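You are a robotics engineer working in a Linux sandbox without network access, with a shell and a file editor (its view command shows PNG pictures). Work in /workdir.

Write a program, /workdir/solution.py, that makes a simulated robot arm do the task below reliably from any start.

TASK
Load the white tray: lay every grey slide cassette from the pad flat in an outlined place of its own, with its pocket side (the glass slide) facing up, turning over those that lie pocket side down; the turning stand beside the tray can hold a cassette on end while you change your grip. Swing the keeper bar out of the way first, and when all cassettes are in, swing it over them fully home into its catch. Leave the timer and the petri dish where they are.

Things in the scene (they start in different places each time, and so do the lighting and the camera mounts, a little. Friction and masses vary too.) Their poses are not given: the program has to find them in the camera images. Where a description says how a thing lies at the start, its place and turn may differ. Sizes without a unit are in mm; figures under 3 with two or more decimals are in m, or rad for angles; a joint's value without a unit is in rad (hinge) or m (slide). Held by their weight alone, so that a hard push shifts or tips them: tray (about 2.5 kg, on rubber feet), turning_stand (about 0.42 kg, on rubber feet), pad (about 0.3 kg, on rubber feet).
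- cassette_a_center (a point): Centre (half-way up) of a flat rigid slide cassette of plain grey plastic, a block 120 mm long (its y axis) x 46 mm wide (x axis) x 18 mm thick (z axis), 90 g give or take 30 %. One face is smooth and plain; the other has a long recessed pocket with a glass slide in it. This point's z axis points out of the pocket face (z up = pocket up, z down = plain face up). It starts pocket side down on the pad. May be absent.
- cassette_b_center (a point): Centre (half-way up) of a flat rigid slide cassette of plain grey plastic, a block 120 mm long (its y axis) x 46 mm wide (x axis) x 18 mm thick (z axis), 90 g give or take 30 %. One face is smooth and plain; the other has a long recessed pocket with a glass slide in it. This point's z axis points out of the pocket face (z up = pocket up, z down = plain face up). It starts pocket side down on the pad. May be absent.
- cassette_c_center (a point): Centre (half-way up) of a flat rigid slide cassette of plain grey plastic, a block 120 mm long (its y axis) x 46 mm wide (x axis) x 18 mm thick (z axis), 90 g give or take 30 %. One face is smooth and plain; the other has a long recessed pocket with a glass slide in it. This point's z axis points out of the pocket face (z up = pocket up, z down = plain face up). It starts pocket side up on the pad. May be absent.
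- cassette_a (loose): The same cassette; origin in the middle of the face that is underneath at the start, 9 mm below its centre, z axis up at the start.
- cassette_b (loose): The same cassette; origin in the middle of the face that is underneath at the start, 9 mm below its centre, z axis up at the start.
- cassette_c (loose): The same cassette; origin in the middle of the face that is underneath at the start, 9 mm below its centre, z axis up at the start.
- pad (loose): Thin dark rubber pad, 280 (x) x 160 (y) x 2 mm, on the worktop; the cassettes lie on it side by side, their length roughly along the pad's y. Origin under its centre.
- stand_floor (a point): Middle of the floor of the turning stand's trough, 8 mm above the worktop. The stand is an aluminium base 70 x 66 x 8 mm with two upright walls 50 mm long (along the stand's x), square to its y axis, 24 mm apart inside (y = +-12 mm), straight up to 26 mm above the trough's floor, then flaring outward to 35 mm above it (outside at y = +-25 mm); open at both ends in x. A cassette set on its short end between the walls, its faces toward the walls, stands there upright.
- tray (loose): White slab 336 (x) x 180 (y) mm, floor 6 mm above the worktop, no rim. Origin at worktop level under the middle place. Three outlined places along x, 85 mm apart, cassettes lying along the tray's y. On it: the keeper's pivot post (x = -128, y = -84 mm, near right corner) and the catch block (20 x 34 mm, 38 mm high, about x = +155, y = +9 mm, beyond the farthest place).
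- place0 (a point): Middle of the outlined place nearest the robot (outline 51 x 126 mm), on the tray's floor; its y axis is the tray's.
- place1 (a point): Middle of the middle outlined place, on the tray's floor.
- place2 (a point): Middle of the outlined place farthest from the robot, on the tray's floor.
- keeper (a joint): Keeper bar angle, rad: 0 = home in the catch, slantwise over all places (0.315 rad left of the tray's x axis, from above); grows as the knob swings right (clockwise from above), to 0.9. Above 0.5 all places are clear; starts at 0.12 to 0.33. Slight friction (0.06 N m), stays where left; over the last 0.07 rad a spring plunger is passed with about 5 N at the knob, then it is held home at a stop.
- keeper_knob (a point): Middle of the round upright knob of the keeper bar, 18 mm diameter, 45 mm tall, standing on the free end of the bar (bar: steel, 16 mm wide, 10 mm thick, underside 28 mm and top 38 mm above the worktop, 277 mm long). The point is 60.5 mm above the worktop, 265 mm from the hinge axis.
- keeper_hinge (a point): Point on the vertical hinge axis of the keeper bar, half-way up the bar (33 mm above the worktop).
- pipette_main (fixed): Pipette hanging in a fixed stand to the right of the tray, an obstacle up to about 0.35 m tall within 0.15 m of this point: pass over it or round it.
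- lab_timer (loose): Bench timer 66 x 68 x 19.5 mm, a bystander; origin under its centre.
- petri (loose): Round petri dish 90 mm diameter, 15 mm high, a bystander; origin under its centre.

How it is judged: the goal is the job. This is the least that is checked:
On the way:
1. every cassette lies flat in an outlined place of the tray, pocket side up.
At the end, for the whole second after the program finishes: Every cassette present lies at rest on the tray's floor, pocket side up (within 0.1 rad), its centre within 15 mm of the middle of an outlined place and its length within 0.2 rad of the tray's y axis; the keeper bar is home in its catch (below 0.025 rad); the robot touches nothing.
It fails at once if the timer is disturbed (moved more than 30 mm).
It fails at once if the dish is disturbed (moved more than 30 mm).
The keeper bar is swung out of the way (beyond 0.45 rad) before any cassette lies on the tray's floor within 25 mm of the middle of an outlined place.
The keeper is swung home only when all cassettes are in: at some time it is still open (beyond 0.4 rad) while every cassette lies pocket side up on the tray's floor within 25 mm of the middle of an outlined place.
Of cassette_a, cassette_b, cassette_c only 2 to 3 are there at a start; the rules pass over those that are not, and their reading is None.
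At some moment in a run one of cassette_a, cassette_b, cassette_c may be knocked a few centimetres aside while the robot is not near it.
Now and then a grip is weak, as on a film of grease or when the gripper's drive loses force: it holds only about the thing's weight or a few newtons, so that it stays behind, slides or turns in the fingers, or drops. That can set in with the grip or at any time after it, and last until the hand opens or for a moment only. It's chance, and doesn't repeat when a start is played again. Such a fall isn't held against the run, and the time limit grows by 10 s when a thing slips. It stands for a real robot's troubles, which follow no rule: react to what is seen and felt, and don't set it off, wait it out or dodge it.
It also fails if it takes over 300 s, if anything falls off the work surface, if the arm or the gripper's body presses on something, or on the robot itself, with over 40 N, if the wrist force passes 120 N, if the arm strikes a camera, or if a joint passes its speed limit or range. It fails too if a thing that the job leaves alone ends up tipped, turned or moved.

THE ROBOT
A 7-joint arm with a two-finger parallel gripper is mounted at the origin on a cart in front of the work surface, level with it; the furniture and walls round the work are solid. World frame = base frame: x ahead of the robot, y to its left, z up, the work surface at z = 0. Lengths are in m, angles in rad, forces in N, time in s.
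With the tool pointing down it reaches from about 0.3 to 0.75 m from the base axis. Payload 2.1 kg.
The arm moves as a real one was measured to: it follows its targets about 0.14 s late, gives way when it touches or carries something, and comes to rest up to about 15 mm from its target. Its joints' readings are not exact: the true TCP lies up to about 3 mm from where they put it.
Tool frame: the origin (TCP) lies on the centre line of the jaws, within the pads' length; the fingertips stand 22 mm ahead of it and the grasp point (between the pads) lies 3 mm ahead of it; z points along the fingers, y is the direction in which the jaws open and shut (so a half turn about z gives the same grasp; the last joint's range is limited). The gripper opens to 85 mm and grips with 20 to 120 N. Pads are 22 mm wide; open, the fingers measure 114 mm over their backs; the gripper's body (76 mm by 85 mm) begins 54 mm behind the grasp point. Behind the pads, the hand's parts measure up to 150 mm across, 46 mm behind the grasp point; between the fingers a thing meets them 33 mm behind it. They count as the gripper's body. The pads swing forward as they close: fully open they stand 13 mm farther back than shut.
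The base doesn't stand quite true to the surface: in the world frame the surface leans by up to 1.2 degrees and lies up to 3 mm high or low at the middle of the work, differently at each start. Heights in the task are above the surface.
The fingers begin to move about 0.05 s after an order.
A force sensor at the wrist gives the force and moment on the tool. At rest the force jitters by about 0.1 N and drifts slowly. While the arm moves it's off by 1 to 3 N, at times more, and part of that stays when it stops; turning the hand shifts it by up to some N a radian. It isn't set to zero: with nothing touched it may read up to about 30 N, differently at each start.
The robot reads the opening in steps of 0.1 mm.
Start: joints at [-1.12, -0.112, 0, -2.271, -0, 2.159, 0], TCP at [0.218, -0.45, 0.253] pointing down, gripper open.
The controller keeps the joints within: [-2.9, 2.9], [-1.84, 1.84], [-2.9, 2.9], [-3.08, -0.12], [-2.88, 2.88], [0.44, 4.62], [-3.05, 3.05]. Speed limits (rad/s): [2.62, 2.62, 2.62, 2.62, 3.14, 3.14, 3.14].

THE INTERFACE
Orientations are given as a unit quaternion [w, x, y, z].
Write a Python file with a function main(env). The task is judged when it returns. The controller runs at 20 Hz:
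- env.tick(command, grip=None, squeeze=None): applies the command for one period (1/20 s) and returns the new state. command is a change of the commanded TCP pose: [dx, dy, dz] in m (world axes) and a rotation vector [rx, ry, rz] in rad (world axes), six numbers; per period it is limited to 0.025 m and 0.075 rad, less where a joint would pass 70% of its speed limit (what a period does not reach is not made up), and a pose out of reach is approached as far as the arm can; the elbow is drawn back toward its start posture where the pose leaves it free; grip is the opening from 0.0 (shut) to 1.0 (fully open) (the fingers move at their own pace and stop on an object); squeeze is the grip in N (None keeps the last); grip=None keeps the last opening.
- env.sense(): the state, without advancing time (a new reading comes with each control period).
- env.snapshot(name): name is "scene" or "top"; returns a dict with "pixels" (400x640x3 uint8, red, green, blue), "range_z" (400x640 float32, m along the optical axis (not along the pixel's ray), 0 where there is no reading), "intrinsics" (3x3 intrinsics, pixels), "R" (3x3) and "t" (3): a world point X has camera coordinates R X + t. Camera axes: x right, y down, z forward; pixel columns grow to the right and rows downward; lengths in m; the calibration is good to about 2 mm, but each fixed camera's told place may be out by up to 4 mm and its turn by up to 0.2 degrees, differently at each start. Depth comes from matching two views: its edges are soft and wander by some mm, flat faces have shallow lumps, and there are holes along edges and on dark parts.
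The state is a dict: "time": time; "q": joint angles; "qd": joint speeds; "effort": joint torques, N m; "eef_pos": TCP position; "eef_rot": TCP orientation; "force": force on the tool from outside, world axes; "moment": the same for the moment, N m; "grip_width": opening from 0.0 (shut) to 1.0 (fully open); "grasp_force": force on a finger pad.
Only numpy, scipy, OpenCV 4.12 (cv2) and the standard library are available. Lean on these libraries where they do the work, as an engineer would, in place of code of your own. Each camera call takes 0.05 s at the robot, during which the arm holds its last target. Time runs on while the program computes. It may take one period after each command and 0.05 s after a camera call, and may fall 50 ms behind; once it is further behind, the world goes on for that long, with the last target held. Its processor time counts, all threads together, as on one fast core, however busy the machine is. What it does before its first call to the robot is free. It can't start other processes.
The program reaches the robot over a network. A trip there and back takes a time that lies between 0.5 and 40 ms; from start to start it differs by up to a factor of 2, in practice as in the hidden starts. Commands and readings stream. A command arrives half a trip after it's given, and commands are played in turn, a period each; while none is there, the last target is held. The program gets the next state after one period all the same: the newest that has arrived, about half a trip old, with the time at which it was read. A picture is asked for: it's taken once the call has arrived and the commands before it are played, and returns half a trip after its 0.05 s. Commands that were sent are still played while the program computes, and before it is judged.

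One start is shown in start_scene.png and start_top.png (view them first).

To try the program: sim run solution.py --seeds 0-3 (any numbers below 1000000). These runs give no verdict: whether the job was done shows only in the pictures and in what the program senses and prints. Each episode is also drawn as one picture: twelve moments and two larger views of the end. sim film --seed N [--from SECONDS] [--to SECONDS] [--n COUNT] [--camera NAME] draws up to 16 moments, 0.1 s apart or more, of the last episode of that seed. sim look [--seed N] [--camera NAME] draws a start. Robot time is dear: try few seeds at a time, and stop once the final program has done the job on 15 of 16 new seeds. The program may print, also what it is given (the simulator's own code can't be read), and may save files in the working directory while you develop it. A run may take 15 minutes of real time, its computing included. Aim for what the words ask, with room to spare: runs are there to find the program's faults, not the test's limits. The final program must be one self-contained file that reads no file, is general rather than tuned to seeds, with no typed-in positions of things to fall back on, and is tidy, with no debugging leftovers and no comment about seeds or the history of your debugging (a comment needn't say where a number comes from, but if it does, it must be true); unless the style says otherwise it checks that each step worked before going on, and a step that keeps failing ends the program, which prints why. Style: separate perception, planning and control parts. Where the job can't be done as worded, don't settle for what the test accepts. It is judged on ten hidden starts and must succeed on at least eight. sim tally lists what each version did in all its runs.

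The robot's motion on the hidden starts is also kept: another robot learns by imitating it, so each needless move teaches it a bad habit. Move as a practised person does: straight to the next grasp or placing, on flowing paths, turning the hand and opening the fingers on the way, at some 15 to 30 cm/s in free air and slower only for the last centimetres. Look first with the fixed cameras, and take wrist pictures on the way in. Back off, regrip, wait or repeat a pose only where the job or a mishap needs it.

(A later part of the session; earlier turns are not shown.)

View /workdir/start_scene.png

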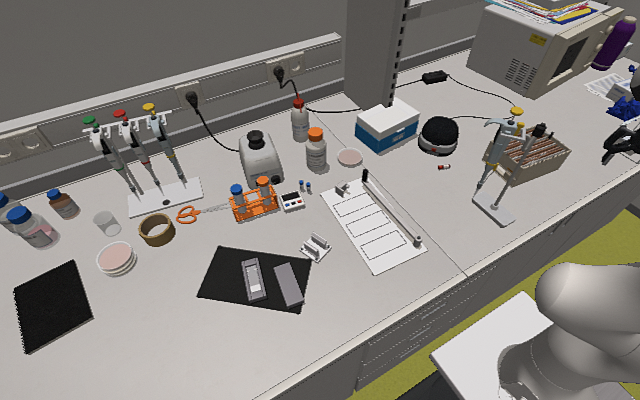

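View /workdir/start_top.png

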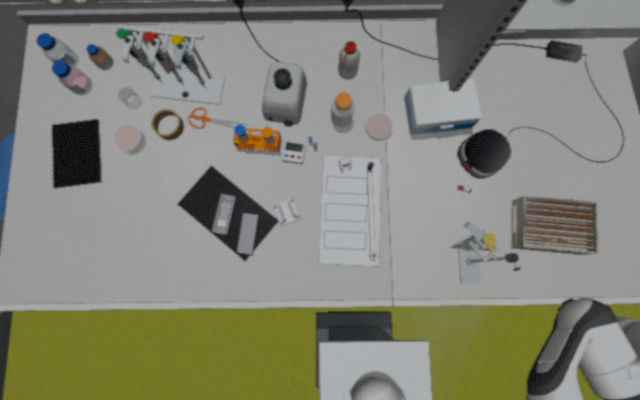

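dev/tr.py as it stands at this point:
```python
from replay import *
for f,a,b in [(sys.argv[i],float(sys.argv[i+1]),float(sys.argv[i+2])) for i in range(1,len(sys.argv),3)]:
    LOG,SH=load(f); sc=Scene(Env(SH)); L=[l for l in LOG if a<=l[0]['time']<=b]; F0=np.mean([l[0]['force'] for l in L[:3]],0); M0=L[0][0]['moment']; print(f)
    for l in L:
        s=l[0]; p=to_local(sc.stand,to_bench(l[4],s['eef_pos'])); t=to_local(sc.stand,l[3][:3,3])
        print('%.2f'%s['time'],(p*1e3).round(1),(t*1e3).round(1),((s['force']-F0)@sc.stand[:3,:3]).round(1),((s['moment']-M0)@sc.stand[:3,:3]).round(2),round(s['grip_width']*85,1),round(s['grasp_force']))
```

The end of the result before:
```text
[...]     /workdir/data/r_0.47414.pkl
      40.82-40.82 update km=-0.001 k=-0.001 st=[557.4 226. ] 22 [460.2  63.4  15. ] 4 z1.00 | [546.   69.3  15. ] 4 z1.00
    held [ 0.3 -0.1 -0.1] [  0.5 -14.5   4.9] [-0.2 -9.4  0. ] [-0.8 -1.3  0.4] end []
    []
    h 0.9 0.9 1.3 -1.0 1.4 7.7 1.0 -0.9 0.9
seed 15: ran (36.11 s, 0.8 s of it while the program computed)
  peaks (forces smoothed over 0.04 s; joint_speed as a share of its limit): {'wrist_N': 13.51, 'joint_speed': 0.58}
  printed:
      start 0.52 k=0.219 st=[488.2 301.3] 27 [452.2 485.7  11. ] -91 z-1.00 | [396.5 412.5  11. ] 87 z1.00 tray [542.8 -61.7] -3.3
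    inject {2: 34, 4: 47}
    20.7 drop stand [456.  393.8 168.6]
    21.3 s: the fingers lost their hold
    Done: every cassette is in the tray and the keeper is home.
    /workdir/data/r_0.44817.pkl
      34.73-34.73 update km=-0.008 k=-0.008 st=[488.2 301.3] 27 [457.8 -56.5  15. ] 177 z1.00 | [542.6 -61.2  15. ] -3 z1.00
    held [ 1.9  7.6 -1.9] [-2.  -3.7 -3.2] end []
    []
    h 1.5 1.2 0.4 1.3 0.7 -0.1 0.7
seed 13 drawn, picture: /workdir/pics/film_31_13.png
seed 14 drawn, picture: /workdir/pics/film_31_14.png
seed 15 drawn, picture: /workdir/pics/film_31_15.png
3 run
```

```bash
cd /workdir && for r in 0.45294 0.47414 0.44817; do echo; cut -c1-190 data/r_$r.txt | sed -n '4,60p'; done
```

View /workdir/pics/film_31_14.png

```text

  5.75-6.90 crank False
  7.06-7.06 update km=0.635 k=0.606 st=[484.7 206.1] 43 [471.  469.9  11. ] 94 z1.00 | [394.8 308.7  11. ] -87 z-1.00
  7.06-7.06 next_transfer stand open 66 g=[  0.  -13.9 -14.5] from [394.8 308.7  11. ]
  9.67-9.67 update km=0.629 k=0.606 st=[484.7 206.1] 43 [471.  469.9  11. ] 94 z1.00 | [394.8 308.7  11. ] -87 z-1.00
  9.67-10.42 descend h=1.2 off=[-0.6 -1.6]
  12.88-12.88 held_pose same ev=(17, 1) d=[ 4.3  1.1 -0.9]
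  12.88-12.88 update km=0.614 k=0.606 st=[484.7 206.1] 43 [471.  469.9  11. ] 94 z1.00
  12.88-12.88 upper_end_offset 0.4
  12.88-14.38 descend h=-3.0 off=[0.2 0.1]
  14.47-14.47 next_transfer tray open 82 g=[  0.  -13.9  14.5] from [484.7 206.4  68. ]
  16.62-16.62 update km=0.629 k=0.606 st=[484.7 206.1] 43 [471.  469.9  11. ] 94 z1.00 | [484.7 206.4  68. ] -137 z-0.00
  16.62-17.38 descend h=1.0 off=[-0.7  1.8]
  20.23-20.23 held_pose same ev=(156, 0) d=[ 4.7 -1.   1.7]
  20.23-20.23 update km=0.607 k=0.606 st=[484.7 206.1] 43 [471.  469.9  11. ] 94 z1.00
  20.23-21.62 descend h=-5.0 off=[ 2.2 -0.8]
  21.78-21.78 update km=9 k=0.606 st=[484.7 206.1] 43 [471.  469.9  11. ] 94 z1.00 | [447.5  67.4  15. ] 176 z1.00u
  21.78-21.78 next_transfer tray open 66 g=[ 0.   0.  12.4] from [471.  469.9  11. ]
  24.62-24.62 update km=9 k=0.606 st=[484.7 206.1] 43 [471.  469.9  11. ] 94 z1.00 | [447.5  67.4  15. ] 176 z1.00
  24.62-25.42 descend h=0.8 off=[-1.1 -0.3]
26.4 drop tray [476.3 450.9  62.4]
27.0 s: the fingers lost their hold
  27.27-27.27 update km=0.611 k=0.606 st=[484.7 206.1] 43 [447.5  67.4  15. ] 176 z1.00 | [477.4 423.2  11. ] 97 z1.00
  27.27-27.27 next_transfer tray open 66 g=[ 0.   0.  12.4] from [477.4 423.2  11. ]
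  28.50-28.50 update km=9 k=0.606 st=[484.7 206.1] 43 [447.5  67.4  15. ] 176 z1.00 | [477.4 423.2  11. ] 97 z1.00
  28.50-29.30 descend h=0.4 off=[-1.3 -0.4]
30.2 drop tray [483.6 411.3  58.7]
30.9 s: the fingers lost their hold
  31.11-31.11 update km=0.607 k=0.606 st=[484.7 206.1] 43 [447.5  67.4  15. ] 176 z1.00 | [486.9 385.7  11. ] 109 z1.00
  31.11-31.11 next_transfer tray open 66 g=[ 0.   0.  12.4] from [486.9 385.7  11. ]
  32.23-32.23 update km=9 k=0.606 st=[484.7 206.1] 43 [447.5  67.4  15. ] 176 z1.00 | [486.9 385.7  11. ] 109 z1.00
  32.23-33.03 descend h=0.4 off=[-1.1 -0.9]
  35.44-35.44 held_pose same ev=(158, 0) d=[ 1.3  1.5 -0.9]
  35.44-35.44 update km=9 k=0.606 st=[484.7 206.1] 43 [447.5  67.4  15. ] 176 z1.00
  35.44-36.44 descend h=-1.6 off=[-0.3  0.5]
  36.59-36.59 update km=9 k=0.606 st=[484.7 206.1] 43 [447.5  67.4  15. ] 176 z1.00 | [529.6  63.   15. ] 176 z1.00
  38.84-39.59 descend h=1.5 off=[-1.8  0.6]
  39.70-39.70 update km=0.625 k=0.606 st=[484.7 206.1] 43 [447.5  67.4  15. ] 176 z1.00 | [529.6  63.   15. ] 176 z1.00
  40.15-41.35 crank False
  41.35-42.45 crank True
  43.51-43.51 update km=-0.011 k=-0.011 st=[484.7 206.1] 43 [447.5  67.4  15. ] 176 z1.00 | [529.6  63.   15. ] 176 z1.00
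Done: every cassette is in the tray and the keeper is home.
/workdir/data/r_0.45294.pkl

  5.83-7.08 crank False
  7.22-7.22 update km=0.629 k=0.608 st=[557.4 226. ] 22 [481.8 334.6  11. ] 70 z1.00 | [542.5 402.1  11. ] -100 z-1.00
  7.22-7.22 next_transfer tray open 66 g=[ 0.   0.  12.4] from [481.8 334.6  11. ]
  9.67-9.67 update km=9 k=0.608 st=[557.4 226. ] 22 [481.8 334.6  11. ] 70 z1.00 | [542.5 402.1  11. ] -100 z-1.00
  9.67-10.47 descend h=0.9 off=[ 0.4 -0.5]
12.1 drop tray [471.9 186.3  84.3]
12.7 s: the fingers lost their hold
  12.93-12.93 update km=0.619 k=0.608 st=[557.4 226. ] 22 [542.5 402.1  11. ] -100 z-1.00 | [452.6 162.4  10.8] 26 z1.00
  12.93-12.93 next_transfer tray open 66 g=[ 0.   0.  12.4] from [452.6 162.4  10.8]
  14.03-14.03 update km=9 k=0.608 st=[557.4 226. ] 22 [542.5 402.1  11. ] -100 z-1.00 | [452.6 162.4  10.8] 26 z1.00
  14.03-14.78 descend h=1.3 off=[-0.9  0.8]
  16.29-16.29 held_pose same ev=(155, 1) d=[ 0.3 -0.1 -0.1]
  16.29-16.29 update km=9 k=0.608 st=[557.4 226. ] 22 [542.5 402.1  11. ] -100 z-1.00
  16.29-17.24 descend h=-1.0 off=[-0.7 -0.2]
  17.39-17.39 update km=9 k=0.608 st=[557.4 226. ] 22 [542.5 402.1  11. ] -100 z-1.00 | [460.2  63.4  15. ] 4 z1.00
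  17.39-17.39 next_transfer stand open 66 g=[  0.   13.9 -14.5] from [542.5 402.1  11. ]
  19.92-19.92 update km=0.606 k=0.608 st=[557.4 226. ] 22 [537.4 403.2  11. ] -99 z-1.00 | [460.2  63.4  15. ] 4 z1.00
  19.92-20.62 descend h=1.4 off=[-1.5 -0.9]
22.8 drop stand [541.4 294.2 161. ]
  23.42-23.42 held_pose None ev=(11, 4) d=[  0.5 -14.5   4.9]
23.4 s: the cassette has shifted in the fingers
  23.52-23.52 held_pose None ev=(11, 28) d=[-0.2 -9.4  0. ]
  25.50-27.05 descend h=7.7 off=[-0.5  2. ]
  28.06-28.06 update km=0.626 k=0.608 st=[557.4 226. ] 22 [460.2  63.4  15. ] 4 z1.00 | [465.2 343.   11. ] 51 z1.00
  23.52-28.06 put_down 
  28.06-28.06 next_transfer tray open 66 g=[ 0.   0.  12.4] from [465.2 343.   11. ]
  29.48-29.48 update km=9 k=0.608 st=[557.4 226. ] 22 [460.2  63.4  15. ] 4 z1.00 | [465.2 343.   11. ] 51 z1.00
  29.48-30.48 descend h=1.0 off=[ 0.5 -1. ]
  32.64-32.64 held_pose same ev=(151, 4) d=[-0.8 -1.3  0.4]
  32.64-32.64 update km=9 k=0.608 st=[557.4 226. ] 22 [460.2  63.4  15. ] 4 z1.00
  32.64-33.64 descend h=-0.9 off=[0.3 0.3]
  33.79-33.79 update km=9 k=0.608 st=[557.4 226. ] 22 [460.2  63.4  15. ] 4 z1.00 | [546.   69.3  15. ] 4 z1.00
  36.05-37.00 descend h=0.9 off=[-1.9  0.7]
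  37.11-37.11 update km=0.63 k=0.608 st=[557.4 226. ] 22 [460.2  63.4  15. ] 4 z1.00 | [546.   69.3  15. ] 4 z1.00
  37.56-38.76 crank False
  38.76-39.76 crank True
  40.82-40.82 update km=-0.001 k=-0.001 st=[557.4 226. ] 22 [460.2  63.4  15. ] 4 z1.00 | [546.   69.3  15. ] 4 z1.00
Done: every cassette is in the tray and the keeper is home.
/workdir/data/r_0.47414.pkl

  5.28-6.42 crank False
  6.58-6.58 update km=0.64 k=0.610 st=[488.2 301.3] 27 [452.2 485.7  11. ] -91 z-1.00 | [396.5 412.5  11. ] 87 z1.00
  6.58-6.58 next_transfer tray open 66 g=[ 0.   0.  12.4] from [396.5 412.5  11. ]
  9.82-9.82 update km=9 k=0.610 st=[488.2 301.3] 27 [452.2 485.7  11. ] -91 z-1.00 | [396.5 412.5  11. ] 87 z1.00
  9.82-10.52 descend h=1.2 off=[-0.  -1.4]
  13.53-13.53 held_pose same ev=(152, 0) d=[ 1.9  7.6 -1.9]
  13.53-13.53 update km=9 k=0.610 st=[488.2 301.3] 27 [452.2 485.7  11. ] -91 z-1.00
  13.53-14.28 descend h=0.4 off=[-0.1  0.3]
  14.43-14.43 update km=9 k=0.610 st=[488.2 301.3] 27 [452.2 485.7  11. ] -91 z-1.00 | [457.8 -56.5  15. ] 177 z1.00
  14.43-14.43 next_transfer stand open 66 g=[  0.   27.9 -14.5] from [452.2 485.7  11. ]
  17.98-17.98 update km=0.607 k=0.610 st=[488.2 301.3] 27 [452.2 485.7  11. ] -91 z-1.00 | [457.8 -56.5  15. ] 177 z1.00
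  17.98-18.73 descend h=1.3 off=[-0.6 -1.2]
20.7 drop stand [456.  393.8 168.6]
21.3 s: the fingers lost their hold
  21.52-21.52 update km=0.612 k=0.610 st=[488.2 301.3] 27 [457.8 -56.5  15. ] 177 z1.00 | [372.5 282.9   9. ] 41 z1.00
  21.52-21.52 next_transfer tray open 66 g=[ 0.   0.  12.4] from [372.5 282.9   9. ]
  23.25-23.25 update km=9 k=0.610 st=[488.2 301.3] 27 [457.8 -56.5  15. ] 177 z1.00 | [372.5 282.9   9. ] 41 z1.00
  23.25-24.10 descend h=0.7 off=[-0.3 -0.1]
  26.55-26.55 held_pose same ev=(156, 4) d=[-2.  -3.7 -3.2]
  26.55-26.55 update km=9 k=0.610 st=[488.2 301.3] 27 [457.8 -56.5  15. ] 177 z1.00
  26.55-27.40 descend h=-0.1 off=[-0.2  0.4]
  27.56-27.56 update km=9 k=0.610 st=[488.2 301.3] 27 [457.8 -56.5  15. ] 177 z1.00 | [542.6 -61.2  15. ] -3 z1.00
  29.82-30.82 descend h=0.7 off=[-1.1  0.9]
  30.92-30.92 update km=0.644 k=0.610 st=[488.2 301.3] 27 [457.8 -56.5  15. ] 177 z1.00 | [542.6 -61.2  15. ] -3 z1.00
  31.32-32.52 crank False
  32.52-33.67 crank False
  34.73-34.73 update km=-0.008 k=-0.008 st=[488.2 301.3] 27 [457.8 -56.5  15. ] 177 z1.00 | [542.6 -61.2  15. ] -3 z1.00
Done: every cassette is in the tray and the keeper is home.
/workdir/data/r_0.44817.pkl
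```

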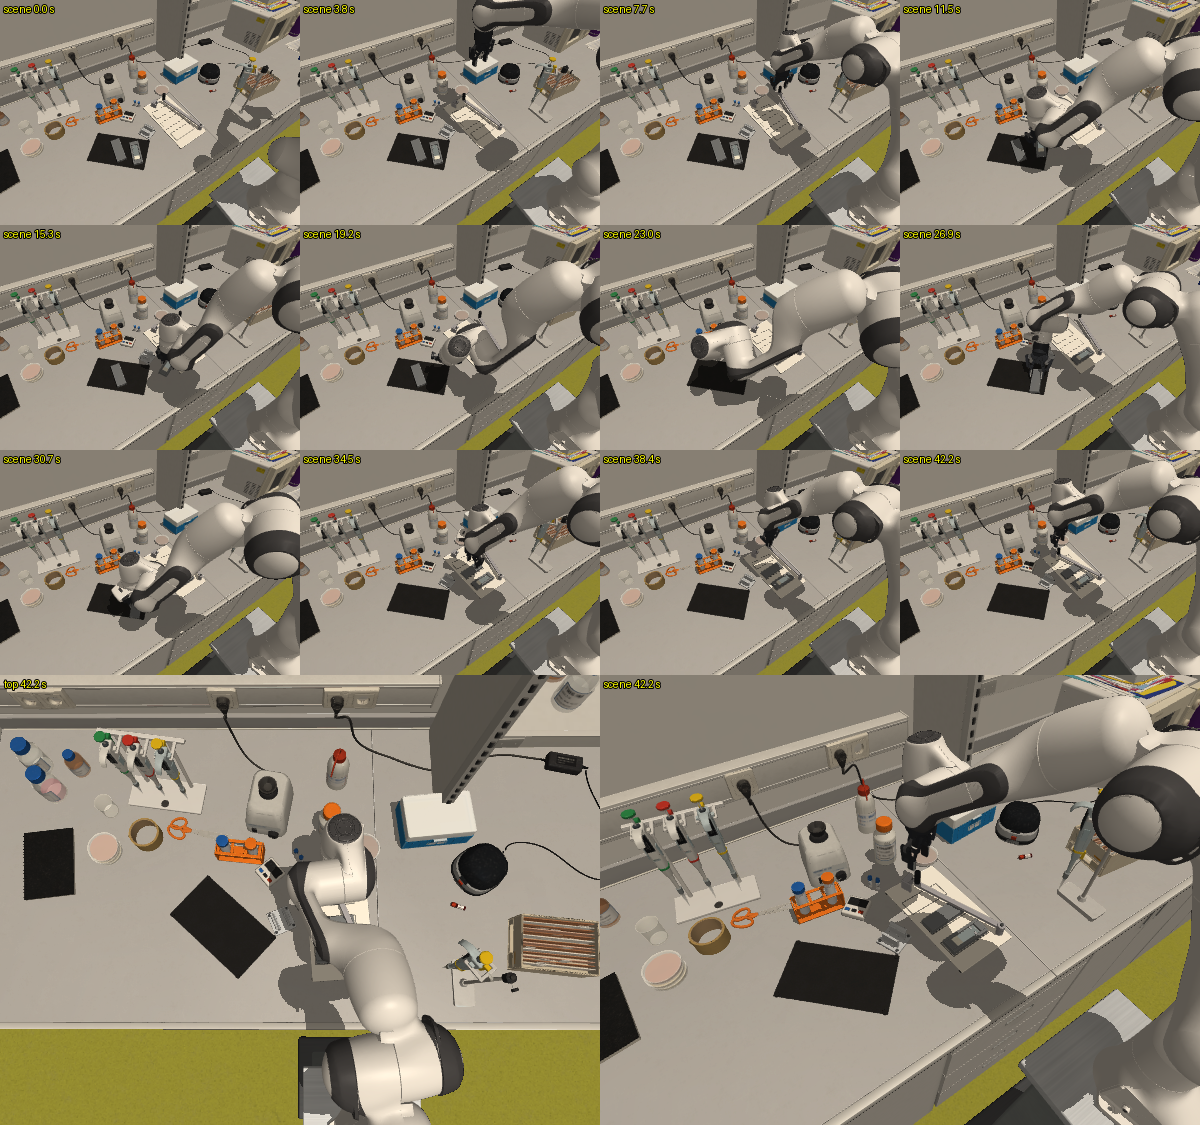

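```bash
cd /workdir && export OMP_NUM_THREADS=1 OPENBLAS_NUM_THREADS=1 && cat > dev/t8.py <<'E'
import pickle,glob,numpy as np
for f in sorted(glob.glob('data/r_*.pkl')):
    LOG,_=pickle.load(open(f,'rb')); out=[]; cur=[]
    for s,c,g,*_ in LOG+[(LOG[-1][0],0,1)]:
        if g==0: cur.append((s['time'],s['grip_width']*85,s['grasp_force']))
        elif cur:
            a=np.array(cur)[11:]; cur=[]
            if len(a): out.append('%.0f:w%.1f-%.1f F%.0f-%.0f'%(a[0,0],a[:,1].min(),a[:,1].max(),a[:,2].min(),a[:,2].max()))
    print(f[7:14],' | '.join(out))
E
python3 dev/t8.py
cat > dev/inj2.py <<'E'
_d=Arm.descend; N=[0]
def d2(s,goal,press=0.0,across=None):
    if across is not None:
        N[0]+=1; k=(1 if (N[0]+int(SH[0][2]['t'][0]*1e6))%2 else -1); goal=shifted(goal,k*0.0055*across); print('%.1f forced'%s.time,k)
    return _d(s,goal,press,across)
Arm.descend=d2
E
python3 dev/mk.py dev/inj2.py && sim run dev/traced.py --seeds 11-12
```

```text
0.44656 6:w16.9-16.9 F41-42 | 11:w44.0-44.0 F83-98 | 19:w43.9-45.4 F19-82 | 26:w43.9-43.9 F82-83 | 33:w43.8-43.8 F82-83 | 40:w44.0-44.0 F83-84 | 48:w16.9-16.9 F41-41
0.44817 5:w16.9-16.9 F41-41 | 11:w43.9-43.9 F81-83 | 19:w43.7-43.7 F82-82 | 25:w43.9-43.9 F84-88 | 32:w16.9-16.9 F41-41
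0.45293 6:w16.9-16.9 F41-42 | 12:w44.0-44.0 F83-83 | 19:w43.9-43.9 F82-84 | 26:w44.0-44.0 F83-86 | 34:w44.0-44.0 F83-86 | 39:w16.9-16.9 F40-41
0.45294 6:w16.8-16.8 F41-41 | 11:w43.8-43.8 F82-82 | 18:w44.1-44.1 F82-82 | 26:w43.9-43.9 F83-83 | 30:w43.9-43.9 F83-83 | 34:w43.9-43.9 F83-84 | 40:w16.8-16.8 F40-41
0.45526 6:w16.7-16.7 F40-41 | 11:w43.5-43.5 F81-82 | 18:w44.4-44.4 F81-82 | 25:w43.8-43.9 F82-85 | 31:w16.7-16.7 F41-42
0.45533 5:w16.8-16.8 F41-42 | 11:w43.8-43.8 F83-83 | 18:w44.0-44.0 F83-84 | 26:w43.9-43.9 F83-84 | 32:w44.0-44.0 F83-84 | 39:w43.8-43.8 F82-82 | 44:w16.9-16.9 F41-42
0.45633 6:w16.9-16.9 F41-41 | 11:w44.1-44.1 F81-83 | 19:w43.9-43.9 F83-84 | 25:w43.8-43.8 F83-85 | 33:w16.9-16.9 F40-41 | 38:w16.9-16.9 F41-41
0.45645 6:w16.9-16.9 F41-41 | 11:w44.0-44.0 F82-83 | 18:w43.8-43.8 F83-83 | 26:w44.0-44.0 F82-83 | 34:w44.1-44.1 F81-88 | 39:w16.8-16.8 F41-41
0.45838 6:w16.9-16.9 F41-41 | 11:w44.0-44.1 F82-93 | 18:w43.9-43.9 F83-84 | 25:w44.0-45.5 F20-83 | 31:w44.0-44.0 F83-84 | 37:w44.1-44.1 F83-84 | 44:w43.7-43.8 F84-86
0.46092 6:w16.9-16.9 F41-41 | 11:w43.9-43.9 F81-82 | 18:w44.0-44.0 F82-83 | 26:w45.0-45.0 F30-31 | 33:w43.7-45.5 F10-86 | 41:w16.8-16.8 F41-42
0.46358 6:w16.9-16.9 F41-41 | 11:w44.0-44.0 F83-84 | 18:w43.9-43.9 F83-85 | 25:w44.0-44.0 F83-84 | 32:w43.9-43.9 F82-82 | 41:w43.9-44.0 F81-82 | 52:w44.0-44.0 F81-82 | 57:w16.9-16.9 F41-42
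0.46827 6:w16.9-16.9 F41-41 | 12:w44.1-44.1 F82-93 | 19:w44.1-44.1 F84-84 | 26:w43.6-43.6 F81-82 | 33:w16.9-16.9 F41-41
0.47414 6:w16.9-16.9 F41-41 | 11:w44.1-44.1 F81-81 | 15:w44.1-44.1 F81-91 | 21:w43.8-43.8 F82-83 | 24:w43.8-43.8 F78-80 | 31:w44.1-44.1 F81-82 | 38:w16.9-16.9 F41-41
0.48056 6:w16.9-16.9 F41-42 | 16:w44.1-44.1 F81-82 | 23:w43.9-43.9 F81-82 | 31:w44.0-44.0 F81-82 | 37:w43.9-43.9 F82-83 | 52:w44.1-44.1 F82-94 | 57:w44.7-44.7 F80-83 | 63:w16.9-16.9 F40-41
0.48400 6:w16.9-16.9 F41-41 | 11:w44.1-44.1 F82-91 | 18:w43.9-43.9 F82-83 | 24:w43.9-43.9 F83-84 | 32:w16.9-16.9 F41-42
0.48763 6:w16.9-16.9 F40-41 | 12:w44.1-44.1 F82-84 | 19:w44.0-44.0 F82-83 | 27:w43.6-43.7 F84-85 | 34:w16.9-16.9 F41-42
seed 11: ran (62.66 s, 1.12 s of it while the program computed)
  peaks (forces smoothed over 0.04 s; joint_speed as a share of its limit): {'wrist_N': 14.33, 'joint_speed': 0.54}
  printed:
      start 0.57 k=0.309 st=[557.7 218.8] 30 [358.2 240.8  11. ] -96 z-1.00 | [423.2 317.4  11. ] 87 z1.00 | [480.  382.7  11. ] -101 z-1.00 tray [525.4  52.4] 2.2
    19.3 forced 1
    38.2 forced -1
    43.1 s: the cassette met something above the stand
    44.0 forced 1
    48.0 s: the cassette is not where it was
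    Done: every cassette is in the tray and the keeper is home.
    /workdir/data/r_0.45838.pkl
      61.23-61.23 update km=-0.018 k=-0.018 st=[557.7 218.8] 30 [604.6  55.8  15. ] -177 z1.00 | [520.5  51.9  15. ] -179 z1.00 | [440.3  48.4  15. ] 2 z1.00
    held [-3.2 -8.7 -0.5] [ 3.8 -2.4 -2.4] [ 2.6  1.9 -1.4] [ 4.4 -0.4 -0.2] [ 3.1 -2.7 -2.4] [ 5.3 -4.3 -5.3] [ 5.6 -4.3 -4. ] [-5.2  1.8 -3.6] end ['-5.1', '-4.4', '-4.3']
    ['  20.11-20.31 slide_into_slot True', '  39.08-43.08 slide_into_slot False']
    h 1.5 0.2 -1.3 0.6 -4.5 0.4 -0.4 1.1 -0.3 0.7 21.9 -6.5 0.5 0.6 1.2
seed 12: ran (46.22 s, 0.68 s of it while the program computed)
  peaks (forces smoothed over 0.04 s; joint_speed as a share of its limit): {'wrist_N': 8.35, 'joint_speed': 0.57}
  printed:
      start 0.51 k=0.278 st=[564.1 274.4] 18 [529.4 457.9  11. ] -99 z-1.00 | [478.2 388.8  11. ] -95 z-1.00 tray [537.8  60.7] 1.5
    13.4 forced -1
    28.9 forced 1
    Done: every cassette is in the tray and the keeper is home.
    /workdir/data/r_0.46092.pkl
      44.83-44.83 update km=-0.012 k=-0.012 st=[564.1 274.4] 18 [539.5  59.   15. ] 1 z1.00 | [621.5  60.8  15. ] 1 z1.00
    held [-1.1 -2.3  1.5] [ 0.8  1.3 -1.9] [-2.3  0.4  2.4] [ 0.1  0.5 -1.3] end ['-0.3', '0.6']
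    ['  13.92-14.22 slide_into_slot True', '  14.37-14.87 slide_into_slot True']
    h 1.3 0.2 -1.7 1.0 -1.8 0.9 -2.2 0.5 -2.9 0.9
seed 11 drawn, picture: /workdir/pics/film_33_11.png
seed 12 drawn, picture: /workdir/pics/film_33_12.png
2 run
```

```bash
cd /workdir && export OMP_NUM_THREADS=1 OPENBLAS_NUM_THREADS=1 && python3 dev/tr.py data/r_0.45838.pkl 38.2 42 data/r_0.45838.pkl 19.3 21 data/r_0.46092.pkl 13.4 15.5 | cut -c1-130; sed -n '/^43.1/,$p' data/r_0.45838.txt | cut -c1-200 | head -24
```

```text
data/r_0.45838.pkl
38.27 [ -3.6  18.9 135.8] [  0.8  11.6 128.1] [-0.8  0.1 -0. ] [0. 0. 0.] 44.1 83
38.33 [ -3.2  17.4 132.6] [  1.4   8.9 127.4] [ 0.5  0.1 -0.1] [ 0.07  0.   -0.  ] 44.1 83
38.38 [ -2.8  15.  129.9] [  0.4   7.1 126.7] [ 0.3 -0.2  0.1] [ 0.07 -0.    0.01] 44.1 83
38.42 [ -2.4  12.2 127.6] [ -0.    6.4 125. ] [-0.9 -1.6 -0.3] [ 0.04 -0.01  0.  ] 44.1 83
38.48 [ -2.    9.5 125.9] [ -0.    6.4 122.9] [-0.3 -1.  -1. ] [ 0.   -0.01  0.01] 44.1 83
38.52 [ -1.6   7.2 124.4] [ -0.    6.4 120.4] [ 0.2 -0.8  1.1] [ 0.01 -0.01  0.02] 44.1 83
38.58 [ -1.4   5.5 123.1] [ -0.    6.4 117.9] [-0.  -1.   0.8] [-0.01 -0.01  0.02] 44.1 83
38.62 [ -1.3   4.3 122. ] [ -0.    6.4 115.4] [ 0.8 -1.   0.6] [-0.01 -0.    0.03] 44.1 83
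38.67 [ -1.3   3.7 120.8] [ -0.    6.4 112.9] [-0.2 -1.3  0.6] [-0.02 -0.02  0.01] 44.1 83
38.73 [ -1.3   3.5 119.3] [ -0.    6.4 110.8] [-1.  -1.4  0.7] [-0.03  0.    0.01] 44.1 83
38.77 [ -1.4   3.8 117.5] [ -0.    6.4 108.7] [-0.3 -0.3  1.1] [-0.   -0.02  0.03] 44.1 83
38.83 [ -1.5   4.2 115.3] [ -0.    6.4 106.2] [-0.2 -0.   1.2] [-0.01  0.    0.01] 44.1 83
38.88 [ -1.7   4.8 112.8] [ -0.    6.4 103.7] [-0.3 -1.1  0.7] [-0.01  0.    0.03] 44.1 83
38.92 [ -2.    5.4 110. ] [ -0.    6.4 101.2] [ 0.6 -1.   0.4] [ 0.02  0.01 -0.  ] 44.1 83
38.98 [ -2.2   5.8 107.1] [-0.   6.4 98.7] [-0.5 -0.6  1.2] [ 0.05  0.02 -0.03] 44.1 83
39.02 [ -1.8   6.8 104.3] [-0.   6.4 96.2] [-0.3  0.9  2.3] [ 0.2   0.08 -0.05] 44.1 84
39.08 [ -1.    7.6 103.8] [-0.   6.4 95.2] [-1.6 -0.3  5.9] [-0.71  0.25 -0.26] 44.1 84
39.12 [  0.1   8.  103.7] [ -1.    7.6 103.8] [-0.9 -0.3  4.9] [-0.62  0.17 -0.16] 44.1 84
39.17 [  0.7   7.7 103.7] [  0.1   8.  103.7] [-0.8  1.6  5.1] [-0.35  0.24 -0.21] 44.1 84
39.23 [  1.1   7.5 103.8] [  0.7   7.7 103.7] [-1.1  2.5  5. ] [-0.07  0.3  -0.29] 44.1 84
39.27 [  1.3   7.4 103.8] [  1.1   7.5 103.8] [-1.5  2.6  4.7] [ 0.05  0.31 -0.29] 44.1 84
39.33 [  1.5   7.2 103.9] [  1.3   7.4 103.8] [-0.9  2.6  4.2] [ 0.11  0.26 -0.22] 44.1 84
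39.38 [  1.8   6.7 103.9] [  1.5   7.2 103.9] [-0.9  2.5  3.6] [ 0.18  0.2  -0.19] 44.1 84
39.42 [  2.1   5.9 103.9] [  1.8   6.7 103.9] [-1.   2.3  3.3] [ 0.21  0.21 -0.16] 44.1 84
39.48 [  2.4   5.  103.9] [  2.1   5.9 103.9] [-0.2  2.7  3. ] [ 0.22  0.22 -0.14] 44.1 84
39.52 [  2.7   4.  103.9] [  2.4   5.  103.9] [-0.5  2.4  3.4] [ 0.21  0.19 -0.13] 44.1 84
39.58 [  3.    2.9 103.9] [  2.7   4.  103.9] [-1.   2.6  3.4] [ 0.2   0.21 -0.1 ] 44.1 84
39.62 [  3.2   1.7 103.9] [  3.    2.9 103.9] [-0.8  2.6  4.1] [ 0.21  0.21 -0.11] 44.1 84
39.67 [  3.4   0.6 103.9] [  3.2   1.7 103.9] [-1.3  2.7  3.8] [ 0.2   0.17 -0.11] 44.1 84
39.73 [  3.6  -0.5 103.9] [  3.4   0.6 103.9] [-1.2  2.8  3.8] [ 0.22  0.16 -0.08] 44.1 84
39.77 [  3.7  -1.6 103.9] [  3.6  -0.5 103.9] [-0.9  2.4  3.1] [ 0.22  0.16 -0.07] 44.1 84
39.83 [  3.9  -2.7 104. ] [  3.7  -1.6 103.9] [-0.4  2.5  2.8] [ 0.26  0.15 -0.09] 44.1 84
39.88 [  4.1  -3.9 104. ] [  3.9  -2.7 104. ] [-1.   2.8  2.5] [ 0.25  0.15 -0.05] 44.1 84
39.92 [  4.2  -5.  104. ] [  4.1  -3.9 104. ] [-1.7  2.4  3.1] [ 0.22  0.14 -0.08] 44.1 84
39.98 [  4.4  -6.  104. ] [  4.2  -5.  104. ] [-0.9  3.1  3.8] [ 0.21  0.17 -0.1 ] 44.1 84
40.02 [  4.5  -7.1 104. ] [  4.4  -6.  104. ] [-1.   2.4  3.9] [ 0.22  0.15 -0.08] 44.1 84
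40.08 [  4.7  -8.1 104. ] [  4.5  -7.1 104. ] [-0.4  2.5  3.1] [ 0.23  0.15 -0.07] 44.1 84
40.12 [  4.8  -9.2 104. ] [  4.7  -8.1 104. ] [-0.4  2.7  2.8] [ 0.26  0.14 -0.06] 44.1 84
40.17 [  5.  -10.3 104. ] [  4.8  -9.2 104. ] [-0.6  2.3  3. ] [ 0.25  0.15 -0.08] 44.1 84
40.23 [  5.1 -11.4 104. ] [  5.  -10.3 104. ] [-0.6  2.4  3.3] [ 0.24  0.14 -0.07] 44.1 84
40.27 [  5.3 -12.5 104. ] [  5.1 -11.4 104. ] [-0.2  2.5  3. ] [ 0.23  0.14 -0.08] 44.1 84
40.33 [  5.5 -13.7 104. ] [  5.3 -12.5 104. ] [-0.9  2.2  3.6] [ 0.25  0.14 -0.08] 44.1 84
40.38 [  5.6 -14.8 104. ] [  5.5 -13.7 104. ] [-1.2  2.4  3.4] [ 0.24  0.15 -0.07] 44.1 84
40.42 [  5.8 -15.9 104. ] [  5.6 -14.8 104. ] [-1.2  2.6  3. ] [ 0.24  0.14 -0.08] 44.1 84
40.48 [  5.9 -17.  104. ] [  5.8 -15.9 104. ] [-0.   2.4  2.3] [ 0.26  0.15 -0.05] 44.1 84
40.52 [  6.1 -18.1 104. ] [  5.9 -17.  104. ] [-0.2  2.5  2.6] [ 0.25  0.13 -0.05] 44.1 84
40.58 [  6.3 -19.2 103.9] [  6.1 -18.1 104. ] [-0.2  2.5  3. ] [ 0.21  0.15 -0.05] 44.1 84
40.62 [  6.4 -20.3 103.9] [  6.3 -19.2 103.9] [-0.6  2.4  3.4] [ 0.22  0.14 -0.06] 44.1 84
40.67 [  6.6 -21.4 103.9] [  6.4 -20.3 103.9] [-0.5  2.7  3.1] [ 0.23  0.14 -0.06] 44.1 84
40.73 [  6.7 -22.4 103.9] [  6.6 -21.4 103.9] [-0.4  2.4  2.8] [ 0.24  0.13 -0.08] 44.1 84
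40.77 [  6.9 -23.5 103.9] [  6.7 -22.4 103.9] [-1.   2.7  2.9] [ 0.25  0.13 -0.05] 44.1 84
40.83 [  7.  -24.6 103.9] [  6.9 -23.5 103.9] [-1.   2.4  2.9] [ 0.22  0.12 -0.06] 44.1 84
40.88 [  7.2 -25.7 103.9] [  7.  -24.6 103.9] [-0.8  2.8  3.7] [ 0.23  0.14 -0.07] 44.1 84
40.92 [  7.3 -26.8 103.9] [  7.2 -25.7 103.9] [-0.7  2.4  3.7] [ 0.2   0.13 -0.05] 44.1 84
40.98 [  7.4 -27.9 103.9] [  7.3 -26.8 103.9] [-0.5  2.3  3.6] [ 0.23  0.11 -0.05] 44.1 84
41.02 [  7.6 -28.9 103.9] [  7.4 -27.9 103.9] [-0.6  2.4  3.1] [ 0.26  0.1  -0.02] 44.1 84
41.08 [  7.7 -30.1 103.9] [  7.6 -28.9 103.9] [-0.6  2.4  3. ] [ 0.28  0.09 -0.04] 44.1 84
41.12 [  7.8 -31.2 103.8] [  7.7 -30.1 103.9] [-0.3  2.3  2.7] [ 0.25  0.09 -0.02] 44.1 84
41.17 [  7.9 -32.3 103.8] [  7.8 -31.2 103.8] [-0.6  2.5  2.7] [ 0.25  0.08 -0.02] 44.1 84
41.23 [  8.  -33.4 103.8] [  7.9 -32.3 103.8] [-0.8  2.4  3.2] [ 0.24  0.1  -0.01] 44.1 84
41.27 [  8.1 -34.5 103.8] [  8.  -33.4 103.8] [-0.7  2.4  3.1] [ 0.23  0.11 -0.03] 44.1 84
41.33 [  8.1 -35.6 103.8] [  8.1 -34.5 103.8] [-0.7  2.8  3.7] [ 0.24  0.07 -0.03] 44.1 84
41.38 [  8.2 -36.7 103.8] [  8.1 -35.6 103.8] [-0.7  2.5  3.3] [ 0.25  0.09 -0.02] 44.1 84
41.42 [  8.3 -37.8 103.8] [  8.2 -36.7 103.8] [-0.5  2.2  2.8] [ 0.27  0.06 -0.01] 44.1 84
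41.48 [  8.3 -39.  103.8] [  8.3 -37.8 103.8] [-0.2  2.4  2.8] [0.24 0.07 0.  ] 44.1 84
41.52 [  8.4 -40.3 103.8] [  8.3 -39.  103.8] [-0.5  2.7  2.9] [ 0.23  0.07 -0.02] 44.1 84
41.58 [  8.5 -41.5 103.8] [  8.4 -40.3 103.8] [0.1 2.3 2.9] [ 0.24  0.05 -0.  ] 44.1 84
41.62 [  8.5 -42.7 103.8] [  8.5 -41.5 103.8] [-0.6  1.8  3.3] [ 0.24  0.07 -0.  ] 44.1 84
41.67 [  8.6 -44.  103.8] [  8.5 -42.7 103.8] [-0.7  2.6  3.7] [ 0.23  0.07 -0.02] 44.1 84
41.73 [  8.6 -45.1 103.8] [  8.6 -44.  103.8] [-0.9  2.8  3.9] [ 0.25  0.1  -0.02] 44.1 84
41.77 [  8.8 -45.9 103.8] [  8.6 -45.1 103.8] [-1.1  4.4  5.3] [ 0.33  0.25 -0.17] 44.1 84
41.83 [  8.9 -46.2 103.8] [  8.8 -45.9 103.8] [-1.6  5.   5.8] [ 0.34  0.36 -0.26] 44.1 84
41.88 [  8.9 -46.3 103.8] [  8.9 -46.2 103.8] [-1.7  5.2  6. ] [ 0.36  0.33 -0.25] 44.1 84
41.92 [  8.9 -46.2 103.8] [  8.9 -46.3 103.8] [-1.5  5.3  6. ] [ 0.38  0.33 -0.25] 44.1 84
41.98 [  8.9 -46.2 103.8] [  8.9 -46.2 103.8] [-1.4  5.3  5.9] [ 0.37  0.3  -0.24] 44.1 84
data/r_0.45838.pkl
19.36 [ -7.2  19.1 129.3] [ -0.3  17.6 128.1] [-0.  -0.8 -0. ] [0. 0. 0.] 43.9 82
19.41 [ -5.3  18.8 127.5] [  0.   18.  127.4] [ 0.   0.3 -0. ] [ 0.02  0.   -0.02] 43.9 82
19.46 [ -3.6  18.7 126.7] [  0.   18.  126.7] [-0.   0.5  0.1] [ 0.02  0.01 -0.01] 43.9 82
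19.51 [ -2.1  18.4 126.5] [  0.  18. 125.] [ 0.2 -0.2  0.3] [-0.   -0.   -0.01] 43.9 82
19.56 [ -1.1  18.  126.4] [  0.   18.  122.5] [ 0.3 -0.5  1.2] [-0.02 -0.   -0.01] 43.9 82
19.61 [ -0.4  17.7 125.9] [  0.  18. 120.] [ 0.5 -0.7  1.4] [-0.03 -0.    0.  ] 43.9 82
19.66 [ -0.1  17.5 125.1] [  0.   18.  117.5] [ 0.5 -0.9  1.2] [-0.03  0.01 -0.05] 43.9 82
19.71 [ -0.   17.4 123.9] [  0.  18. 115.] [ 0.3 -0.6  1. ] [-0.03  0.02 -0.02] 43.9 82
19.76 [ -0.   17.5 122.2] [  0.   18.  112.5] [ 0.8 -0.9  0.7] [-0.04 -0.   -0.03] 43.9 82
19.81 [ -0.1  17.6 120.1] [  0.  18. 110.] [ 0.9 -1.1  0.5] [-0.04  0.02 -0.01] 43.9 82
19.86 [ -0.3  17.7 117.6] [  0.   18.  107.5] [-0.2 -0.4  0.1] [-0.03  0.   -0.02] 43.9 82
19.91 [ -0.4  17.9 114.7] [  0.  18. 105.] [ 0.1 -1.2  1. ] [-0.02  0.   -0.03] 43.9 82
19.96 [ -0.4  18.  111.7] [  0.   18.  102.5] [-0.5 -0.2  0.5] [-0.    0.02 -0.03] 43.9 82
20.01 [ -0.3  18.  108.5] [  0.  18. 100.] [ 0.7 -0.1  0.7] [-0.    0.03 -0.03] 43.9 82
20.06 [ -0.2  18.  105.5] [ 0.  18.  97.5] [-0.2 -0.9  0.9] [-0.01  0.04 -0.03] 43.9 82
20.11 [  0.   17.6 103.1] [ 0. 18. 95.] [-2.2  0.8 10.6] [-1.83  0.46 -0.51] 43.9 83
20.16 [  0.8  17.4 101.9] [  0.   17.6 103.1] [ 1.1 -0.6  0.7] [-0.02 -0.01 -0.  ] 43.9 82
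20.21 [  1.2  17.2 100.4] [  0.8  17.4 101.9] [ 0.8 -0.3  1.2] [ 0.02 -0.   -0.  ] 43.9 82
20.26 [ 1.3 16.8 99.2] [  1.2  17.2 100.4] [0.6 0.  1.7] [0.02 0.01 0.  ] 43.9 82
20.31 [ 1.4 16.  98.1] [ 1.3 16.8 99.2] [ 0.2 -0.5  0.8] [ 0.01  0.04 -0.02] 43.9 82
20.36 [ 1.6 15.  97.1] [ 1.4 16.  95.7] [ 0.5 -0.5  1.3] [-0.    0.02 -0.02] 43.9 82
20.41 [ 1.6 13.9 95.9] [ 1.4 16.  92.5] [ 0.6 -1.2  1.3] [-0.03 -0.01 -0.01] 43.9 82
20.46 [ 1.6 12.9 94.3] [ 1.4 16.  90.4] [ 0.7 -0.7  0.9] [-0.01  0.03 -0.02] 43.9 82
20.51 [ 1.5 12.2 92.6] [ 1.4 16.  89. ] [ 0.4 -0.5  0.8] [-0.02  0.03 -0.01] 43.9 82
20.56 [ 1.6 12.  91. ] [ 1.4 16.  87.6] [0.5 0.3 0.6] [ 0.11  0.03 -0.02] 43.9 82
20.61 [ 1.6 12.3 89.8] [ 1.4 16.  86.2] [-0.1 -1.1  0.7] [-0.02  0.03 -0.03] 43.9 82
20.66 [ 1.6 12.7 88.7] [ 1.4 16.  84.8] [ 0.3 -0.7  0.9] [-0.02  0.01 -0.02] 43.9 82
20.71 [ 1.6 13.3 87.6] [ 1.4 16.  83.4] [ 0.1 -0.1  0.5] [-0.01  0.02 -0.04] 43.9 82
20.76 [ 1.6 13.9 86.4] [ 1.4 16.  82. ] [ 0.3 -0.3  0.5] [ 0.    0.03 -0.03] 43.9 82
20.81 [ 1.7 14.4 85. ] [ 1.4 16.  80.6] [ 0.4 -0.2  0.9] [-0.01  0.01 -0.03] 43.9 82
20.86 [ 1.7 14.7 83.6] [ 1.4 16.  79.2] [ 0.2 -0.7  0.8] [ 0.    0.03 -0.02] 43.9 82
20.91 [ 1.8 14.8 82.1] [ 1.4 16.  77.8] [ 0.1 -0.4  0.7] [ 0.02  0.01 -0.01] 43.9 82
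20.96 [ 1.9 14.7 80.6] [ 1.4 16.  76.4] [-0.1  0.1  1. ] [ 0.    0.02 -0.03] 43.9 82
data/r_0.46092.pkl
13.47 [  0.7  15.6 130.8] [  1.1  12.2 128. ] [-0.1  0.3 -0.1] [0. 0. 0.] 43.9 82
13.52 [  1.1  14.  127.9] [  0.5  10.3 125.9] [ 0.2  0.1 -0. ] [ 0.04 -0.03  0.03] 43.9 82
13.57 [  1.   12.2 125.8] [ -0.    8.8 123.4] [-0.1 -0.4  0.2] [-0.06  0.07 -0.09] 43.9 82
13.62 [  0.8  10.5 124.4] [ -0.    8.8 120.9] [0.2 0.4 0.5] [-0.03  0.02 -0.03] 43.9 82
13.67 [  0.9   9.3 123.3] [ -0.    8.8 118.4] [-0.6  0.3  0.4] [-0.03  0.01 -0.01] 43.9 82
13.72 [  1.3   8.7 122.1] [ -0.    8.8 115.9] [-0.8  0.3  1.1] [-0.03 -0.    0.  ] 43.9 82
13.77 [  1.8   8.2 120.9] [ -0.    8.8 113.4] [-0.1  0.4  0.9] [-0.02 -0.02 -0.01] 43.9 82
13.82 [  2.1   7.7 119.5] [ -0.    8.8 110.9] [0.1 0.5 1.6] [-0.05 -0.   -0.03] 43.9 82
13.87 [  2.1   7.4 117.5] [ -0.    8.8 108.4] [-0.   0.5  2.2] [-0.05  0.   -0.01] 43.9 82
13.92 [  1.9   7.1 115.3] [ -0.    8.8 105.9] [-1.2  3.6 12.1] [-1.78 -0.02 -0.09] 43.9 83
13.97 [  1.9   7.3 115.5] [  1.9   7.1 115.3] [-0.   1.4  4.7] [-0.61  0.   -0.05] 43.9 82
14.02 [  1.8   7.7 115.7] [  1.9   7.3 115.5] [0.3 0.6 2.4] [-0.31 -0.05  0.01] 43.9 82
14.07 [  1.7   8.2 115.5] [  1.8   7.7 115.7] [0.5 0.4 2.5] [-0.33 -0.03 -0.01] 43.9 82
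14.12 [  1.4   9.  114.5] [  1.7   8.2 115.5] [0.8 0.8 1.5] [-0.03  0.   -0.01] 43.9 82
14.17 [  1.    9.9 113. ] [  1.4   9.  114.5] [0.3 0.9 0.9] [-0.01  0.02 -0.01] 43.9 82
14.22 [  0.5  10.8 111.3] [  1.    9.9 113. ] [1.3 0.5 0.9] [-0.  0.  0.] 43.9 82
14.27 [ -0.1  11.7 109.5] [  0.5  10.8 108.9] [-0.   0.4  1.4] [-0.02 -0.02  0.02] 43.9 82
14.32 [ -1.2  12.9 107.3] [  0.5  10.8 106.4] [-1.2  0.9  1.3] [ 0.03 -0.   -0.01] 43.9 82
14.37 [ -1.8  13.6 105.8] [  0.5  10.8 103.9] [-1.3  1.3  6.8] [-1.19  0.12 -0.2 ] 43.9 83
14.42 [ -1.7  13.6 106.1] [ -1.8  13.6 105.8] [-0.1  0.4  2.5] [-0.43 -0.07  0.03] 43.9 82
14.47 [ -1.8  13.6 106.2] [ -1.7  13.6 106.1] [0.4 0.7 2.5] [-0.33 -0.07  0.04] 43.9 82
14.52 [ -1.8  13.6 106.2] [ -1.8  13.6 106.2] [0.1 0.4 2.8] [-0.43 -0.1   0.06] 43.9 82
14.57 [ -1.8  13.7 106.2] [ -1.8  13.6 106.2] [0.4 0.  2.9] [-0.59 -0.11  0.06] 43.9 82
14.62 [ -1.7  13.8 106.1] [ -1.8  13.7 106.2] [-0.  -0.1  3.8] [-0.75 -0.05 -0.02] 43.9 82
14.67 [ -1.7  14.2 106. ] [ -1.7  13.8 106.1] [0.2 0.2 2.8] [-0.71 -0.06  0.02] 43.9 82
14.72 [ -1.9  15.3 105.3] [ -1.7  14.2 106. ] [0.3 1.2 0.9] [-0.07 -0.02  0.02] 43.9 82
14.77 [ -2.5  17.1 103.9] [ -1.9  15.3 105.3] [-0.4  0.6  0.8] [-0.05 -0.02 -0.01] 43.9 82
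14.82 [ -2.9  18.2 102.6] [ -2.5  17.1 103.9] [ 0.2 -1.1  1.6] [-0.53 -0.02  0.06] 43.9 82
14.87 [ -3.2  18.7 101.4] [ -2.9  18.2 102.6] [-0.5 -1.   1.7] [-0.62  0.01  0.04] 43.9 82
14.92 [ -3.4  19.  100.1] [-3.2 18.7 99. ] [-0.5 -1.2  1.5] [-0.58 -0.01  0.03] 43.9 82
14.97 [-3.4 19.3 98.6] [-3.2 18.6 95.6] [-0.4 -2.5  1. ] [-0.72 -0.    0.06] 43.9 82
15.02 [-3.4 19.8 96.7] [-3.2 18.6 92.5] [-0.1 -2.1  0.4] [-0.64  0.01  0.03] 43.9 82
15.07 [-3.3 20.3 94.6] [-3.2 18.1 90.3] [-0.6 -1.9  0.7] [-0.59  0.02  0.05] 43.9 82
15.12 [-3.2 20.6 92.7] [-3.2 17.8 88.9] [-0.6 -0.6  0.7] [-0.59  0.03 -0.  ] 43.9 82
15.17 [-3.  20.7 91.1] [-3.2 17.5 87.5] [-1.   0.2  0.6] [-0.48  0.05 -0.03] 43.9 82
15.22 [-2.5 20.7 89.8] [-3.2 17.5 86.1] [-0.1 -0.5  0.7] [-0.42  0.05 -0.  ] 43.9 82
15.27 [-1.8 20.7 88.5] [-3.2 17.5 84.7] [-0.4 -0.5  1. ] [-0.31  0.05  0.  ] 43.9 82
15.32 [-1.2 20.6 87.1] [-3.2 17.5 83.3] [ 0.4 -0.3  0.9] [-0.3   0.03  0.02] 43.9 82
15.37 [-0.8 20.4 85.6] [-3.2 17.5 81.9] [-0.  -0.   0.6] [-0.21  0.02  0.01] 43.9 82
15.42 [-0.7 20.2 84.1] [-3.2 17.5 80.5] [0.3 0.6 0.1] [-0.13  0.03 -0.  ] 43.9 82
15.47 [-0.7 20.  82.5] [-3.2 17.5 79.1] [0.3 1.1 0.9] [-0.08  0.01 -0.02] 43.9 82
43.1 s: the cassette met something above the stand
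  43.19-43.19 held_pose same ev=(15, 5) d=[ 5.3 -4.3 -5.3]
  43.19-43.19 update km=0.657 k=0.608 st=[557.7 218.8] 30 [604.8  48.3  15. ] -178 z1.00 | [525.7  52.9  15. ] -178 z1.00
  44.02-44.02 held_pose same ev=(14, 0) d=[ 5.6 -4.3 -4. ]
  44.02-44.02 update km=0.633 k=0.608 st=[557.7 218.8] 30 [604.8  48.3  15. ] -178 z1.00 | [525.7  52.9  15. ] -178 z1.00
  44.02-44.02 upper_end_offset -4.3
44.0 forced 1
  44.02-45.73 descend h=-6.5 off=[-0.1 -0.7]
  45.83-45.83 next_transfer tray open 82 g=[  0.  -13.9  14.5] from [555.9 221.   68. ]
  47.98-47.98 update km=0.647 k=0.608 st=[557.7 218.8] 30 [604.8  48.3  15. ] -178 z1.00 | [525.7  52.9  15. ] -178 z1.00 | [547.7 219.4  58.8] 33 z-0.01
48.0 s: the cassette is not where it was
  48.15-48.15 update km=0.652 k=0.608 st=[557.7 218.8] 30 [604.8  48.3  15. ] -178 z1.00 | [520.5  51.9  15. ] -179 z1.00 | [547.7 219.4  58.8] 33 z-0.01
  48.15-48.15 next_transfer tray open 82 g=[ 0.  13.9 14.5] from [547.7 219.4  58.8]
  49.33-49.33 update km=0.656 k=0.608 st=[557.7 218.8] 30 [604.   57.6  15. ] -177 z1.00 | [520.5  51.9  15. ] -179 z1.00 | [547.7 219.4  58.8] 33 z-0.01
  49.33-50.08 descend h=0.5 off=[-1.7  0.6]
  53.09-53.09 held_pose same ev=(139, 7) d=[-5.2  1.8 -3.6]
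  53.09-53.09 update km=0.641 k=0.608 st=[557.7 218.8] 30 [605.4  49.7  15. ] -178 z1.00 | [520.5  51.9  15. ] -179 z1.00
  53.09-53.99 descend h=0.6 off=[-0.2 -0.7]
  54.15-54.15 update km=9 k=0.608 st=[557.7 218.8] 30 [605.4  49.7  15. ] -178 z1.00 | [520.5  51.9  15. ] -179 z1.00 | [440.3  48.4  15. ] 2 z1.00u
  56.35-57.25 descend h=1.2 off=[-0.3  1.3]
  57.37-57.37 update km=0.655 k=0.608 st=[557.7 218.8] 30 [605.4  49.7  15. ] -178 z1.00 | [520.5  51.9  15. ] -179 z1.00 | [440.3  48.4  15. ] 2 z1.00
  57.82-59.02 crank False
  59.02-60.17 crank False
  61.23-61.23 update km=-0.018 k=-0.018 st=[557.7 218.8] 30 [604.6  55.8  15. ] -177 z1.00 | [520.5  51.9  15. ] -179 z1.00 | [440.3  48.4  15. ] 2 z1.00
```

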